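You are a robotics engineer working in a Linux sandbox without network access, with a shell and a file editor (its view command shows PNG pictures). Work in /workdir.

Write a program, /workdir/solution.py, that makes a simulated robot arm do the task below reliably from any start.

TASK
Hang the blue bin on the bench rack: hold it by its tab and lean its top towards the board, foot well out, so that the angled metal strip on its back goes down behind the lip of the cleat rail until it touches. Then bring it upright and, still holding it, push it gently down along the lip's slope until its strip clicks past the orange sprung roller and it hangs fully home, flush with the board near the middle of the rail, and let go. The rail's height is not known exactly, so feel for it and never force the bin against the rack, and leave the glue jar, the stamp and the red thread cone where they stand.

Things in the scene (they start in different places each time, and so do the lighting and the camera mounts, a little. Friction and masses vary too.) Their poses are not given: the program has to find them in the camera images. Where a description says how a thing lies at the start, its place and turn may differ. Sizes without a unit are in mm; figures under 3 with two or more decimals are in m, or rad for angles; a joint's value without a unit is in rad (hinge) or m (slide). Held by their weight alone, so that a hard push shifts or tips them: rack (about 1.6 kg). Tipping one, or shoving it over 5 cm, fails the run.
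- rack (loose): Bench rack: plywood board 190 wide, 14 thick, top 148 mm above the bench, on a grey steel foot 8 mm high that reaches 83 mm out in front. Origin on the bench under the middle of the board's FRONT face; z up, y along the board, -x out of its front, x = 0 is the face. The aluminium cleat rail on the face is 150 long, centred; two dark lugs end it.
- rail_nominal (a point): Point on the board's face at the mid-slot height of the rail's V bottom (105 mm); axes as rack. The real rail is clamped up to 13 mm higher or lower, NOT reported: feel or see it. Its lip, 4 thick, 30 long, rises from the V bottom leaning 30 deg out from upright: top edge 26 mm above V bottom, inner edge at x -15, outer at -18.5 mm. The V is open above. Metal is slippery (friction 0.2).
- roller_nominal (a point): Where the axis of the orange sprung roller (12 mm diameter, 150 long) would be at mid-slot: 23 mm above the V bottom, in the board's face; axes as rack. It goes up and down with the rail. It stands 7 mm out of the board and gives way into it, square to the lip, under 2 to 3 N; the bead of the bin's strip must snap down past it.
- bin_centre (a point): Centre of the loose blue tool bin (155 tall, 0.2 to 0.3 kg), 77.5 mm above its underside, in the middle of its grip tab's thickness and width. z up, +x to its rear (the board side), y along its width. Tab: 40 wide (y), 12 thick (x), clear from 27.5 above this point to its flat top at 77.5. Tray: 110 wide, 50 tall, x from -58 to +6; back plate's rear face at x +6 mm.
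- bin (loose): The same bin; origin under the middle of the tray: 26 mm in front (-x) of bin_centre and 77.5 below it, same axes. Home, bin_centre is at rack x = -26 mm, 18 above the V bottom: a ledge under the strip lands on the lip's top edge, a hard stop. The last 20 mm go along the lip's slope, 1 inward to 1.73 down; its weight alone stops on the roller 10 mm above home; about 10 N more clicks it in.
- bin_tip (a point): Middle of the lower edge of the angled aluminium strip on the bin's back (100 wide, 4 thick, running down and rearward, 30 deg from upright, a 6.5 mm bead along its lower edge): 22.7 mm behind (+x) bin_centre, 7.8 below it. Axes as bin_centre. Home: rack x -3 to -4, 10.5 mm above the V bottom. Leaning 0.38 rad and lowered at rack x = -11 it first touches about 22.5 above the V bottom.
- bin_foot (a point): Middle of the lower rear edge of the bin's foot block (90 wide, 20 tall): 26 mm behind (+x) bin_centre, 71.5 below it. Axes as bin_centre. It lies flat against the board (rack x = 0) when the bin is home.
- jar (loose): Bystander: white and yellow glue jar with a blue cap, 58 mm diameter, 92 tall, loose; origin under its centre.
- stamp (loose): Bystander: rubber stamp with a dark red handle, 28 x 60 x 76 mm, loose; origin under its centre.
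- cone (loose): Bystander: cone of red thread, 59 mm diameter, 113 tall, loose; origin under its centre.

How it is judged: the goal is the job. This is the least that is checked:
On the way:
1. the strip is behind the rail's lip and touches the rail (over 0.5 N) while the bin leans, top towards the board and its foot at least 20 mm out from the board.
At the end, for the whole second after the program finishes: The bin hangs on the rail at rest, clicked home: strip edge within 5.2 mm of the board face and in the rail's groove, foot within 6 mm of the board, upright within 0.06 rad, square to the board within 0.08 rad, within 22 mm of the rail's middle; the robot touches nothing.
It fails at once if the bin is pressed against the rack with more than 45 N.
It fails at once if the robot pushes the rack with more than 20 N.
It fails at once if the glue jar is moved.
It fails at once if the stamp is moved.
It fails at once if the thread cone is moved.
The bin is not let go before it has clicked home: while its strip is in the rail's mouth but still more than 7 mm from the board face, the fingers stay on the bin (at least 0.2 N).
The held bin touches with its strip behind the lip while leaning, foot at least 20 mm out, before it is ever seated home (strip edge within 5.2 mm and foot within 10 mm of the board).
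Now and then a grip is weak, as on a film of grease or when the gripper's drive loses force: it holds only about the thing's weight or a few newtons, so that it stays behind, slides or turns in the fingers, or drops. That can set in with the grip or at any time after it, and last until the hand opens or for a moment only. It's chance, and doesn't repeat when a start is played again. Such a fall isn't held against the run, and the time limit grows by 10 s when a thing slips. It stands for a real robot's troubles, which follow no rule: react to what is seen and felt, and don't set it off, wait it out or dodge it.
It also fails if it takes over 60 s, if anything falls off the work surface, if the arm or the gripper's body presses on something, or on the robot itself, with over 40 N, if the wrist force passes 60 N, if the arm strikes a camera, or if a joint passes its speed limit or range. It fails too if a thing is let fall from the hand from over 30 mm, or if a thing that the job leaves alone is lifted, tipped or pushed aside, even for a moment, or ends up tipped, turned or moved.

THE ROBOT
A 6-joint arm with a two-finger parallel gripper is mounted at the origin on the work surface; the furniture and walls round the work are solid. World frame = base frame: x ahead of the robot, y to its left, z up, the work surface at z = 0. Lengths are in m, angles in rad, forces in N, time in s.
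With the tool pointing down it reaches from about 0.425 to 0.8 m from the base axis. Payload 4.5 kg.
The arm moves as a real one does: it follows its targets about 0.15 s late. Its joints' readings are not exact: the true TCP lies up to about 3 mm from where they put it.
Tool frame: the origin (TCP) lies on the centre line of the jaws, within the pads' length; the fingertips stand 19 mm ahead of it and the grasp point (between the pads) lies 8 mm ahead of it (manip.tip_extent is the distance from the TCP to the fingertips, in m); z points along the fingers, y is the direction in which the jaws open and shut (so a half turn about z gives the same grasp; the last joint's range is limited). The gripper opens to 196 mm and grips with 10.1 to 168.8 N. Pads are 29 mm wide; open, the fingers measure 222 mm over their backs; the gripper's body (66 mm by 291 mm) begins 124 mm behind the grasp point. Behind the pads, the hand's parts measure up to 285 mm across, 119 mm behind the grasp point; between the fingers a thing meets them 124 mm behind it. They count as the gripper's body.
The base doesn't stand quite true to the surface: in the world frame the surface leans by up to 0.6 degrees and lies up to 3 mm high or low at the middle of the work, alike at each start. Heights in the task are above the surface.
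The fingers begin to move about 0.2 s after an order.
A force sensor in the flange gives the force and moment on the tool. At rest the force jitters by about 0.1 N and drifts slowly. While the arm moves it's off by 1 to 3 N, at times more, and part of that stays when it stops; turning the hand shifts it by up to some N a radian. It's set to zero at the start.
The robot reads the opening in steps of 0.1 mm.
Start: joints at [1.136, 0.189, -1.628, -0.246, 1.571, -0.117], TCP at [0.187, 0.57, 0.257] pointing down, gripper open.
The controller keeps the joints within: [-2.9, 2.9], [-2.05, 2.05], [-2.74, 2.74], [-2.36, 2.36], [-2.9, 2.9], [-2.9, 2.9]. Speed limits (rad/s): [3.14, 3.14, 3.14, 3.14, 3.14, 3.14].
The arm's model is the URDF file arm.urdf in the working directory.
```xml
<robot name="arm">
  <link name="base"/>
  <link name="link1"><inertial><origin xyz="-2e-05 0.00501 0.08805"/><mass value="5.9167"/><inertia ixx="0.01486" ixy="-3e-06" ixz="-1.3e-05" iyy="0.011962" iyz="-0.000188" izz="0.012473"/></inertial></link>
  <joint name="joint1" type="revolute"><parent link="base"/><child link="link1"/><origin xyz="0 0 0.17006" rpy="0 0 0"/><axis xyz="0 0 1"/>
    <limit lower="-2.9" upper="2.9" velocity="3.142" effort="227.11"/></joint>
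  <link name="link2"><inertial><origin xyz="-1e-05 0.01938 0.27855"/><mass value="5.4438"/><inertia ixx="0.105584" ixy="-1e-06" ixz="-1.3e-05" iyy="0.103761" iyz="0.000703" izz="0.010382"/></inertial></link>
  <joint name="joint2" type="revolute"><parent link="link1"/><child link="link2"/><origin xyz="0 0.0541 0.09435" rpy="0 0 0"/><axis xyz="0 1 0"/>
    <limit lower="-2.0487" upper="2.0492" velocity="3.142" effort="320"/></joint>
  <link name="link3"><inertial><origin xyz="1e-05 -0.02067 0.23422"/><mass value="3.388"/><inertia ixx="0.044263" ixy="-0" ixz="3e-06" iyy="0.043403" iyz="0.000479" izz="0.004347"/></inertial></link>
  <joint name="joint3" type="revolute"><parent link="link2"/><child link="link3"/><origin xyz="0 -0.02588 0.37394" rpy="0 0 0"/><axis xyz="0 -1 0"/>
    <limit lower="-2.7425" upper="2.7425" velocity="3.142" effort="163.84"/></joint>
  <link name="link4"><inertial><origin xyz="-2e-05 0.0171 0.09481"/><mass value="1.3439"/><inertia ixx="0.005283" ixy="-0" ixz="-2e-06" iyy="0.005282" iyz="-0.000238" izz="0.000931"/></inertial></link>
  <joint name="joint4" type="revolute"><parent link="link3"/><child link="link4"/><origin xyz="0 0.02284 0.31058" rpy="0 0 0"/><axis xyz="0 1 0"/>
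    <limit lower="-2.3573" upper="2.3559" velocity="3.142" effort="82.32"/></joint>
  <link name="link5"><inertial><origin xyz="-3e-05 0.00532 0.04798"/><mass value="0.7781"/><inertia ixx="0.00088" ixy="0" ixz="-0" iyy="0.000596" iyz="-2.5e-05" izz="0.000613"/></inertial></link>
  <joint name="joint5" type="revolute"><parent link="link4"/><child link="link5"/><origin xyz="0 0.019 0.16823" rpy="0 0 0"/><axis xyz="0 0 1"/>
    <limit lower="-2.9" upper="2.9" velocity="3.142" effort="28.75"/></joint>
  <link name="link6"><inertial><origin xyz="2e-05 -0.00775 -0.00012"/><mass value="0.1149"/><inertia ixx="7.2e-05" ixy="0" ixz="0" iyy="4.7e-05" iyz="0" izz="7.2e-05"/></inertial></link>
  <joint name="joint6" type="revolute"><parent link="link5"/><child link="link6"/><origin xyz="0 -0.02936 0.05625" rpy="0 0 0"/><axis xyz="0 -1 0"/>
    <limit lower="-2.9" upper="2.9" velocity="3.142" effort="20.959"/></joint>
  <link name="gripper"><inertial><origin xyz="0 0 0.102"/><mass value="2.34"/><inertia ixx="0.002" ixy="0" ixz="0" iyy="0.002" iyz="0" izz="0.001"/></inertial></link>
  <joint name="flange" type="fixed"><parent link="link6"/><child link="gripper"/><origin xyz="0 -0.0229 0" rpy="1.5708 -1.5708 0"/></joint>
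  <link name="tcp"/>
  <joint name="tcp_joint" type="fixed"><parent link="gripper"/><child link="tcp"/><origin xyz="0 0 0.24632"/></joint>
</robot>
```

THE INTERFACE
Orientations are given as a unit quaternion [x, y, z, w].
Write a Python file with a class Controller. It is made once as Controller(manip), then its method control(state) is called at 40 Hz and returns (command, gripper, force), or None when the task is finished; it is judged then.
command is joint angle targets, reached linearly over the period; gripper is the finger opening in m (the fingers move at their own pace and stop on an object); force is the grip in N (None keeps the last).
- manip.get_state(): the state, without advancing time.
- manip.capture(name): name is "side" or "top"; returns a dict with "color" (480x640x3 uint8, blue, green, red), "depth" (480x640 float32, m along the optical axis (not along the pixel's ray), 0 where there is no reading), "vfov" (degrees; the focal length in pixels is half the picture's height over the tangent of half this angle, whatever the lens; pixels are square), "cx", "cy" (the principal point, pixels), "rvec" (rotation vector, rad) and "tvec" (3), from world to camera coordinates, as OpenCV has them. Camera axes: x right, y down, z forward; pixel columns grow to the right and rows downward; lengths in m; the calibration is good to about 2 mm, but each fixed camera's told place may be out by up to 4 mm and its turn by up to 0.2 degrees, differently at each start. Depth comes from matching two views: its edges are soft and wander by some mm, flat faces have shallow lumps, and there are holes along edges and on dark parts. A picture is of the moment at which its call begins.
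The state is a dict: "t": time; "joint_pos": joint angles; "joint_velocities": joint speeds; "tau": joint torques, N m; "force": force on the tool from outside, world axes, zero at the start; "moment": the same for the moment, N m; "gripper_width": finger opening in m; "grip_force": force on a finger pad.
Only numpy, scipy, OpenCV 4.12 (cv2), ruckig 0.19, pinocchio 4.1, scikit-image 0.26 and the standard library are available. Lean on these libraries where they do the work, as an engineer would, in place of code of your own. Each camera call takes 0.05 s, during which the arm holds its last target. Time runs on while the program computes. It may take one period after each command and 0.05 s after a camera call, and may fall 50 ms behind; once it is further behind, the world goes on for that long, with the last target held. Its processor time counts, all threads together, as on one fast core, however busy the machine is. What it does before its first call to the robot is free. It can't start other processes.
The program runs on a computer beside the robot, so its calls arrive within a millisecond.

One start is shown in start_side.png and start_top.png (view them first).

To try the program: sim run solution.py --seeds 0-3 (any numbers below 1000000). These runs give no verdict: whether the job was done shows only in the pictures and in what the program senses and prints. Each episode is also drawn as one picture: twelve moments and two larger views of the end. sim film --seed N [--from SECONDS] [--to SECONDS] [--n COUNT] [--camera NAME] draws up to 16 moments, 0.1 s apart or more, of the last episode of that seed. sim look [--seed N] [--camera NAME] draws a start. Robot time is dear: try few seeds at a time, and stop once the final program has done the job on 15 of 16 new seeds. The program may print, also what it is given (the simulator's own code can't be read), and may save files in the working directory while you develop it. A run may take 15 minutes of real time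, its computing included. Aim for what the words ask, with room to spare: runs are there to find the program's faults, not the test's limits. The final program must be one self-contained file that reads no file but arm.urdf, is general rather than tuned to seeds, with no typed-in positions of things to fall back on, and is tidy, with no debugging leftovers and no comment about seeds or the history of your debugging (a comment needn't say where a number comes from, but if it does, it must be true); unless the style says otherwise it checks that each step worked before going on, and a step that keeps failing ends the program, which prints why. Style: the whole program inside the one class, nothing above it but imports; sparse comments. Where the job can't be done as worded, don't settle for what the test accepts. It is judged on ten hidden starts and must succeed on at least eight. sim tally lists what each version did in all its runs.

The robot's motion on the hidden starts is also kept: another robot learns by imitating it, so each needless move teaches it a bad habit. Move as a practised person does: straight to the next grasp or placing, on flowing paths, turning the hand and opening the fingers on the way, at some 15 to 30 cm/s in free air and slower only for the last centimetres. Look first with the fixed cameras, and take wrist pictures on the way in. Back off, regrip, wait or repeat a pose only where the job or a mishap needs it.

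View /workdir/start_side.png

View /workdir/start_top.png

```bash
cd /workdir; ls -la; sim --help; cat arm.urdf | head -5; nproc; python3 -c "import matplotlib; print(matplotlib.__version__)"
```

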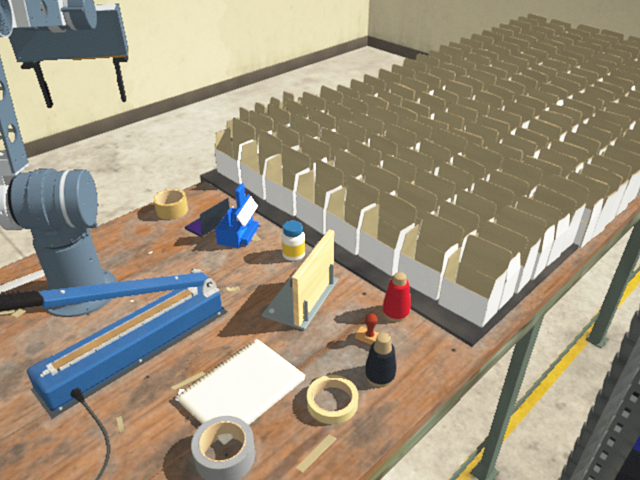

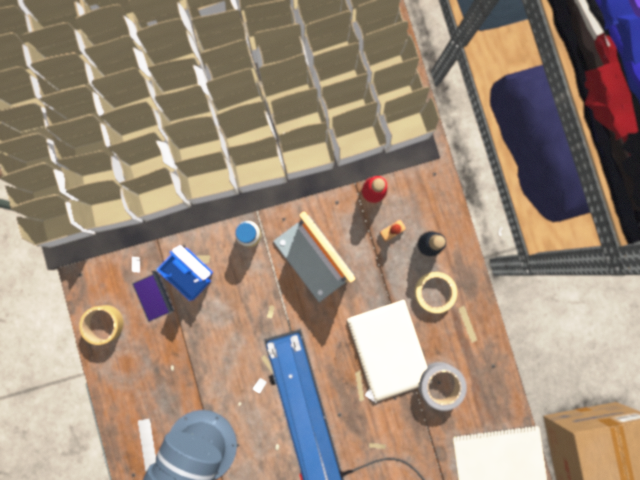

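```text
total 932
drwxr-xr-x  3 agent agent   4096 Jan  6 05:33 .
drwxr-xr-x 23 root  root    4096 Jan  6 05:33 ..
-rw-r--r--  1 agent agent   3059 Jan  1  1970 arm.urdf
drwxr-xr-x  2 agent agent   4096 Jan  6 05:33 pics
-rw-r--r--  1 agent agent 502957 Jan  1  1970 start_side.png
-rw-r--r--  1 agent agent 432324 Jan  1  1970 start_top.png
usage: sim [-h] {run,look,film,tally} ...

positional arguments:
  {run,look,film,tally}

options:
  -h, --help            show this help message and exit
<robot name="arm">
  <link name="base"/>
  <link name="link1"><inertial><origin xyz="-2e-05 0.00501 0.08805"/><mass value="5.9167"/><inertia ixx="0.01486" ixy="-3e-06" ixz="-1.3e-05" iyy="0.011962" iyz="-0.000188" izz="0.012473"/></inertial></link>
  <joint name="joint1" type="revolute"><parent link="base"/><child link="link1"/><origin xyz="0 0 0.17006" rpy="0 0 0"/><axis xyz="0 0 1"/>
    <limit lower="-2.9" upper="2.9" velocity="3.142" effort="227.11"/></joint>
4
Traceback (most recent call last):
  File "<string>", line 1, in <module>
    import matplotlib; print(matplotlib.__version__)
    ^^^^^^^^^^^^^^^^^
ModuleNotFoundError: No module named 'matplotlib'
```

```bash
cd /workdir; for c in run look film tally; do sim $c --help; done; ls pics; 
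cat > cap.py <<'E'
import numpy as np, pickle, os, time
class Controller:
    def __init__(s, manip):
        s.m=manip
    def control(s, st):
        d={n:s.m.capture(n) for n in ("top","side")}
        d['top2']=s.m.capture('top'); d['side2']=s.m.capture('side')
        d['st']=st
        os.makedirs('caps',exist_ok=True)
        pickle.dump(d,open('caps/%d.pkl'%(time.time()*1000),'wb'))
        print(st, [x for x in dir(s.m) if x[0]!='_'], s.m.tip_extent)
        for n in ('top','side'): print({k:v for k,v in d[n].items() if k not in('color','depth')})
        return None
E
sim run cap.py --seeds 0-7; ls caps pics
```

```text
usage: sim run [-h] [--seeds SEEDS] [--film] program

positional arguments:
  program

options:
  -h, --help     show this help message and exit
  --seeds SEEDS
  --film
usage: sim look [-h] [--seed SEED] [--camera CAMERA]

options:
  -h, --help       show this help message and exit
  --seed SEED
  --camera CAMERA
usage: sim film [-h] [--seed SEED] [--from START] [--to STOP] [--n N]
                [--camera CAMERA]

options:
  -h, --help       show this help message and exit
  --seed SEED
  --from START
  --to STOP
  --n N
  --camera CAMERA
usage: sim tally [-h] [program]

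positional arguments:
  program

options:
  -h, --help  show this help message and exit
seed 0: ran (1.5 s)
  peaks (forces smoothed over 0.04 s; joint_speed as a share of its limit): {'wrist_N': 0.03, 'joint_speed': 0.0}
  printed:
    {'t': 0.0, 'joint_pos': array([ 1.13597397,  0.18886623, -1.62871691, -0.24561042,  1.57080439,
           -0.11707367]), 'joint_velocities': array([ 0.00040496, -0.00096611, -0.00112181, -0.00065364, -0.00080424,
           -0.00018794]), 'tau': array([-2.10879209e-01, -4.30388666e+01,  2.91603935e+01, -8.17731310e+00,
           -3.49853828e-02,  2.83237181e-03]), 'force': array([0., 0., 0.]), 'moment': array([-5.57705091e-05, -7.84708880e-04,  4.74678562e-04]), 'grip_force': 0.0, 'gripper_width': 0.196524} ['PlanningError', 'capture', 'get_state', 'tip_extent'] 0.019
    {'vfov': 46.11905578645859, 'cx': 309.84011597847035, 'cy': 237.0133919003482, 'rvec': array([ 2.1831956 , -2.17484277,  0.0760482 ]), 'tvec': array([-0.242257  ,  0.53036808,  1.37616109])}
    {'vfov': 46.111929234526094, 'cx': 330.0485965751806, 'cy': 247.91969267088393, 'rvec': array([ 2.13247652, -0.62262964,  0.27949043]), 'tvec': array([-0.57095417,  0.11747724,  1.34791659])}
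seed 1: ran (1.5 s)
  peaks (forces smoothed over 0.04 s; joint_speed as a share of its limit): {'wrist_N': 0.03, 'joint_speed': 0.0}
  printed:
    {'t': 0.0, 'joint_pos': array([ 1.13600825,  0.18889764, -1.62876472, -0.24564454,  1.57081407,
           -0.116983  ]), 'joint_velocities': array([-0.0002137 , -0.00053   , -0.00098986, -0.00031854,  0.00091731,
            0.00059267]), 'tau': array([-2.09331057e-01, -4.30482282e+01,  2.91639269e+01, -8.17625288e+00,
           -2.70963452e-02,  6.62492062e-03]), 'force': array([0., 0., 0.]), 'moment': array([0.00909522, 0.00606313, 0.00342718]), 'grip_force': 0.0, 'gripper_width': 0.196524} ['PlanningError', 'capture', 'get_state', 'tip_extent'] 0.019
    {'vfov': 46.11905578645859, 'cx': 309.84011597847035, 'cy': 237.0133919003482, 'rvec': array([ 2.17322076, -2.21579632,  0.05562922]), 'tvec': array([-0.25081986,  0.50402675,  1.38424328])}
    {'vfov': 46.111929234526094, 'cx': 330.0485965751806, 'cy': 247.91969267088393, 'rvec': array([ 2.17041392, -0.60963375,  0.27434117]), 'tvec': array([-0.57705445,  0.08956492,  1.35798509])}
seed 2: ran (1.5 s)
  peaks (forces smoothed over 0.04 s; joint_speed as a share of its limit): {'wrist_N': 0.03, 'joint_speed': 0.0}
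  printed:
    {'t': 0.0, 'joint_pos': array([ 1.13605439,  0.18889882, -1.62874267, -0.24561362,  1.57077678,
           -0.1169555 ]), 'joint_velocities': array([-3.25265357e-04, -1.08856502e-03,  3.43021646e-04,  4.14875863e-05,
            4.83817504e-04, -8.45778532e-04]), 'tau': array([-2.10853562e-01, -4.30545212e+01,  2.91601145e+01, -8.17745542e+00,
           -3.43375870e-02, -5.16587243e-03]), 'force': array([0., 0., 0.]), 'moment': array([-0.00013962,  0.00132134,  0.00099641]), 'grip_force': 0.0, 'gripper_width': 0.196524} ['PlanningError', 'capture', 'get_state', 'tip_extent'] 0.019
    {'vfov': 46.11905578645859, 'cx': 309.84011597847035, 'cy': 237.0133919003482, 'rvec': array([ 2.14616864, -2.21061739,  0.06618966]), 'tvec': array([-0.23746369,  0.52199383,  1.40379676])}
    {'vfov': 46.111929234526094, 'cx': 330.0485965751806, 'cy': 247.91969267088393, 'rvec': array([ 2.13121798, -0.59914212,  0.27339573]), 'tvec': array([-0.57301624,  0.13951464,  1.35729584])}
seed 3: ran (1.5 s)
  peaks (forces smoothed over 0.04 s; joint_speed as a share of its limit): {'wrist_N': 0.03, 'joint_speed': 0.0}
  printed:
    {'t': 0.0, 'joint_pos': array([ 1.13602115,  0.18889265, -1.62877691, -0.24561752,  1.57086021,
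           -0.11700106]), 'joint_velocities': array([-0.0004726 , -0.0002407 , -0.00012799,  0.00021958, -0.00023501,
           -0.00063569]), 'tau': array([-2.16828799e-01, -4.30650941e+01,  2.91585062e+01, -8.16944599e+00,
           -3.09686955e-02, -1.04709193e-03]), 'force': array([0., 0., 0.]), 'moment': array([-0.00716016,  0.00112148,  0.00545837]), 'grip_force': 0.0, 'gripper_width': 0.196524} ['PlanningError', 'capture', 'get_state', 'tip_extent'] 0.019
    {'vfov': 46.11905578645859, 'cx': 309.84011597847035, 'cy': 237.0133919003482, 'rvec': array([ 2.17083623, -2.19924055,  0.05139924]), 'tvec': array([-0.24483835,  0.51458522,  1.40515877])}
    {'vfov': 46.111929234526094, 'cx': 330.0485965751806, 'cy': 247.91969267088393, 'rvec': array([ 2.1561242 , -0.56636388,  0.30647862]), 'tvec': array([-0.57686541,  0.08903533,  1.36072642])}
seed 4: ran (1.5 s)
  peaks (forces smoothed over 0.04 s; joint_speed as a share of its limit): {'wrist_N': 0.03, 'joint_speed': 0.0}
  printed:
    {'t': 0.0, 'joint_pos': array([ 1.13601633,  0.18889909, -1.62875235, -0.24559003,  1.57082122,
           -0.1170034 ]), 'joint_velocities': array([-1.40185696e-04, -4.75853133e-04, -4.80362978e-04, -6.80640368e-04,
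           -4.71193934e-04,  2.48661825e-05]), 'tau': array([-2.12098605e-01, -4.30600605e+01,  2.91584742e+01, -8.17462430e+00,
           -4.07222243e-02, -3.93000291e-03]), 'force': array([0., 0., 0.]), 'moment': array([ 0.00127016, -0.00237562,  0.01111672]), 'grip_force': 0.0, 'gripper_width': 0.196524} ['PlanningError', 'capture', 'get_state', 'tip_extent'] 0.019
    {'vfov': 46.11905578645859, 'cx': 309.84011597847035, 'cy': 237.0133919003482, 'rvec': array([ 2.14603796, -2.21509366,  0.08480538]), 'tvec': array([-0.2462206 ,  0.54563573,  1.36742939])}
    {'vfov': 46.111929234526094, 'cx': 330.0485965751806, 'cy': 247.91969267088393, 'rvec': array([ 2.15498655, -0.59150388,  0.30842544]), 'tvec': array([-0.59059354,  0.10718477,  1.3496977 ])}
seed 5: ran (1.5 s)
  peaks (forces smoothed over 0.04 s; joint_speed as a share of its limit): {'wrist_N': 0.03, 'joint_speed': 0.0}
  printed:
    {'t': 0.0, 'joint_pos': array([ 1.13602373,  0.18886274, -1.62876126, -0.24566979,  1.57082774,
           -0.11704647]), 'joint_velocities': array([ 0.00020069,  0.00025648, -0.00066206, -0.0010798 ,  0.00021746,
           -0.00020201]), 'tau': array([-2.11392440e-01, -4.30731450e+01,  2.91513235e+01, -8.17133380e+00,
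           -4.26383373e-02,  3.30042658e-03]), 'force': array([0., 0., 0.]), 'moment': array([-0.01069863, -0.00376283, -0.00091274]), 'grip_force': 0.0, 'gripper_width': 0.196524} ['PlanningError', 'capture', 'get_state', 'tip_extent'] 0.019
    {'vfov': 46.11905578645859, 'cx': 309.84011597847035, 'cy': 237.0133919003482, 'rvec': array([ 2.1552455 , -2.19609513,  0.08569658]), 'tvec': array([-0.24614347,  0.52645561,  1.39731387])}
    {'vfov': 46.111929234526094, 'cx': 330.0485965751806, 'cy': 247.91969267088393, 'rvec': array([ 2.14347358, -0.57660516,  0.25784421]), 'tvec': array([-0.5571775 ,  0.1141541 ,  1.36277765])}
seed 6: ran (1.5 s)
  peaks (forces smoothed over 0.04 s; joint_speed as a share of its limit): {'wrist_N': 0.03, 'joint_speed': 0.0}
  printed:
    {'t': 0.0, 'joint_pos': array([ 1.13597089,  0.18885711, -1.6287625 , -0.24563222,  1.57076539,
           -0.11696141]), 'joint_velocities': array([-5.26047598e-04,  8.36292365e-05, -1.59985875e-04, -7.51279394e-04,
           -3.44886281e-04,  9.16100009e-05]), 'tau': array([-2.14318572e-01, -4.30608140e+01,  2.91596422e+01, -8.16793401e+00,
           -2.75051508e-02,  3.16904955e-03]), 'force': array([0., 0., 0.]), 'moment': array([ 0.00132328, -0.00715969,  0.00493687]), 'grip_force': 0.0, 'gripper_width': 0.196524} ['PlanningError', 'capture', 'get_state', 'tip_extent'] 0.019
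    {'vfov': 46.11905578645859, 'cx': 309.84011597847035, 'cy': 237.0133919003482, 'rvec': array([ 2.20363583, -2.15435694,  0.06229809]), 'tvec': array([-0.2733161 ,  0.50481979,  1.40573885])}
    {'vfov': 46.111929234526094, 'cx': 330.0485965751806, 'cy': 247.91969267088393, 'rvec': array([ 2.14956979, -0.57923632,  0.28642666]), 'tvec': array([-0.56667398,  0.10699702,  1.37148299])}
seed 7: ran (1.5 s)
  peaks (forces smoothed over 0.04 s; joint_speed as a share of its limit): {'wrist_N': 0.03, 'joint_speed': 0.0}
  printed:
    {'t': 0.0, 'joint_pos': array([ 1.13598346,  0.18890026, -1.62876981, -0.24568296,  1.5708215 ,
           -0.11703537]), 'joint_velocities': array([-0.00039916, -0.00065391, -0.00017862, -0.00020073,  0.00068355,
           -0.00070508]), 'tau': array([-2.12283981e-01, -4.30527649e+01,  2.91538557e+01, -8.16112557e+00,
           -3.98078932e-02, -9.95164033e-03]), 'force': array([0., 0., 0.]), 'moment': array([ 0.00843716, -0.00294084, -0.00779006]), 'grip_force': 0.0, 'gripper_width': 0.196524} ['PlanningError', 'capture', 'get_state', 'tip_extent'] 0.019
    {'vfov': 46.11905578645859, 'cx': 309.84011597847035, 'cy': 237.0133919003482, 'rvec': array([ 2.18374098, -2.21912263,  0.08270716]), 'tvec': array([-0.26941641,  0.51147272,  1.37289706])}
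    {'vfov': 46.111929234526094, 'cx': 330.0485965751806, 'cy': 247.91969267088393, 'rvec': array([ 2.13612327, -0.55620018,  0.30024307]), 'tvec': array([-0.57334706,  0.09356052,  1.36164574])}
8 run
caps:
1799213633179.pkl
1799213633268.pkl
1799213633315.pkl
1799213633479.pkl
1799213638891.pkl
1799213638983.pkl
1799213639072.pkl
1799213639442.pkl

pics:
```

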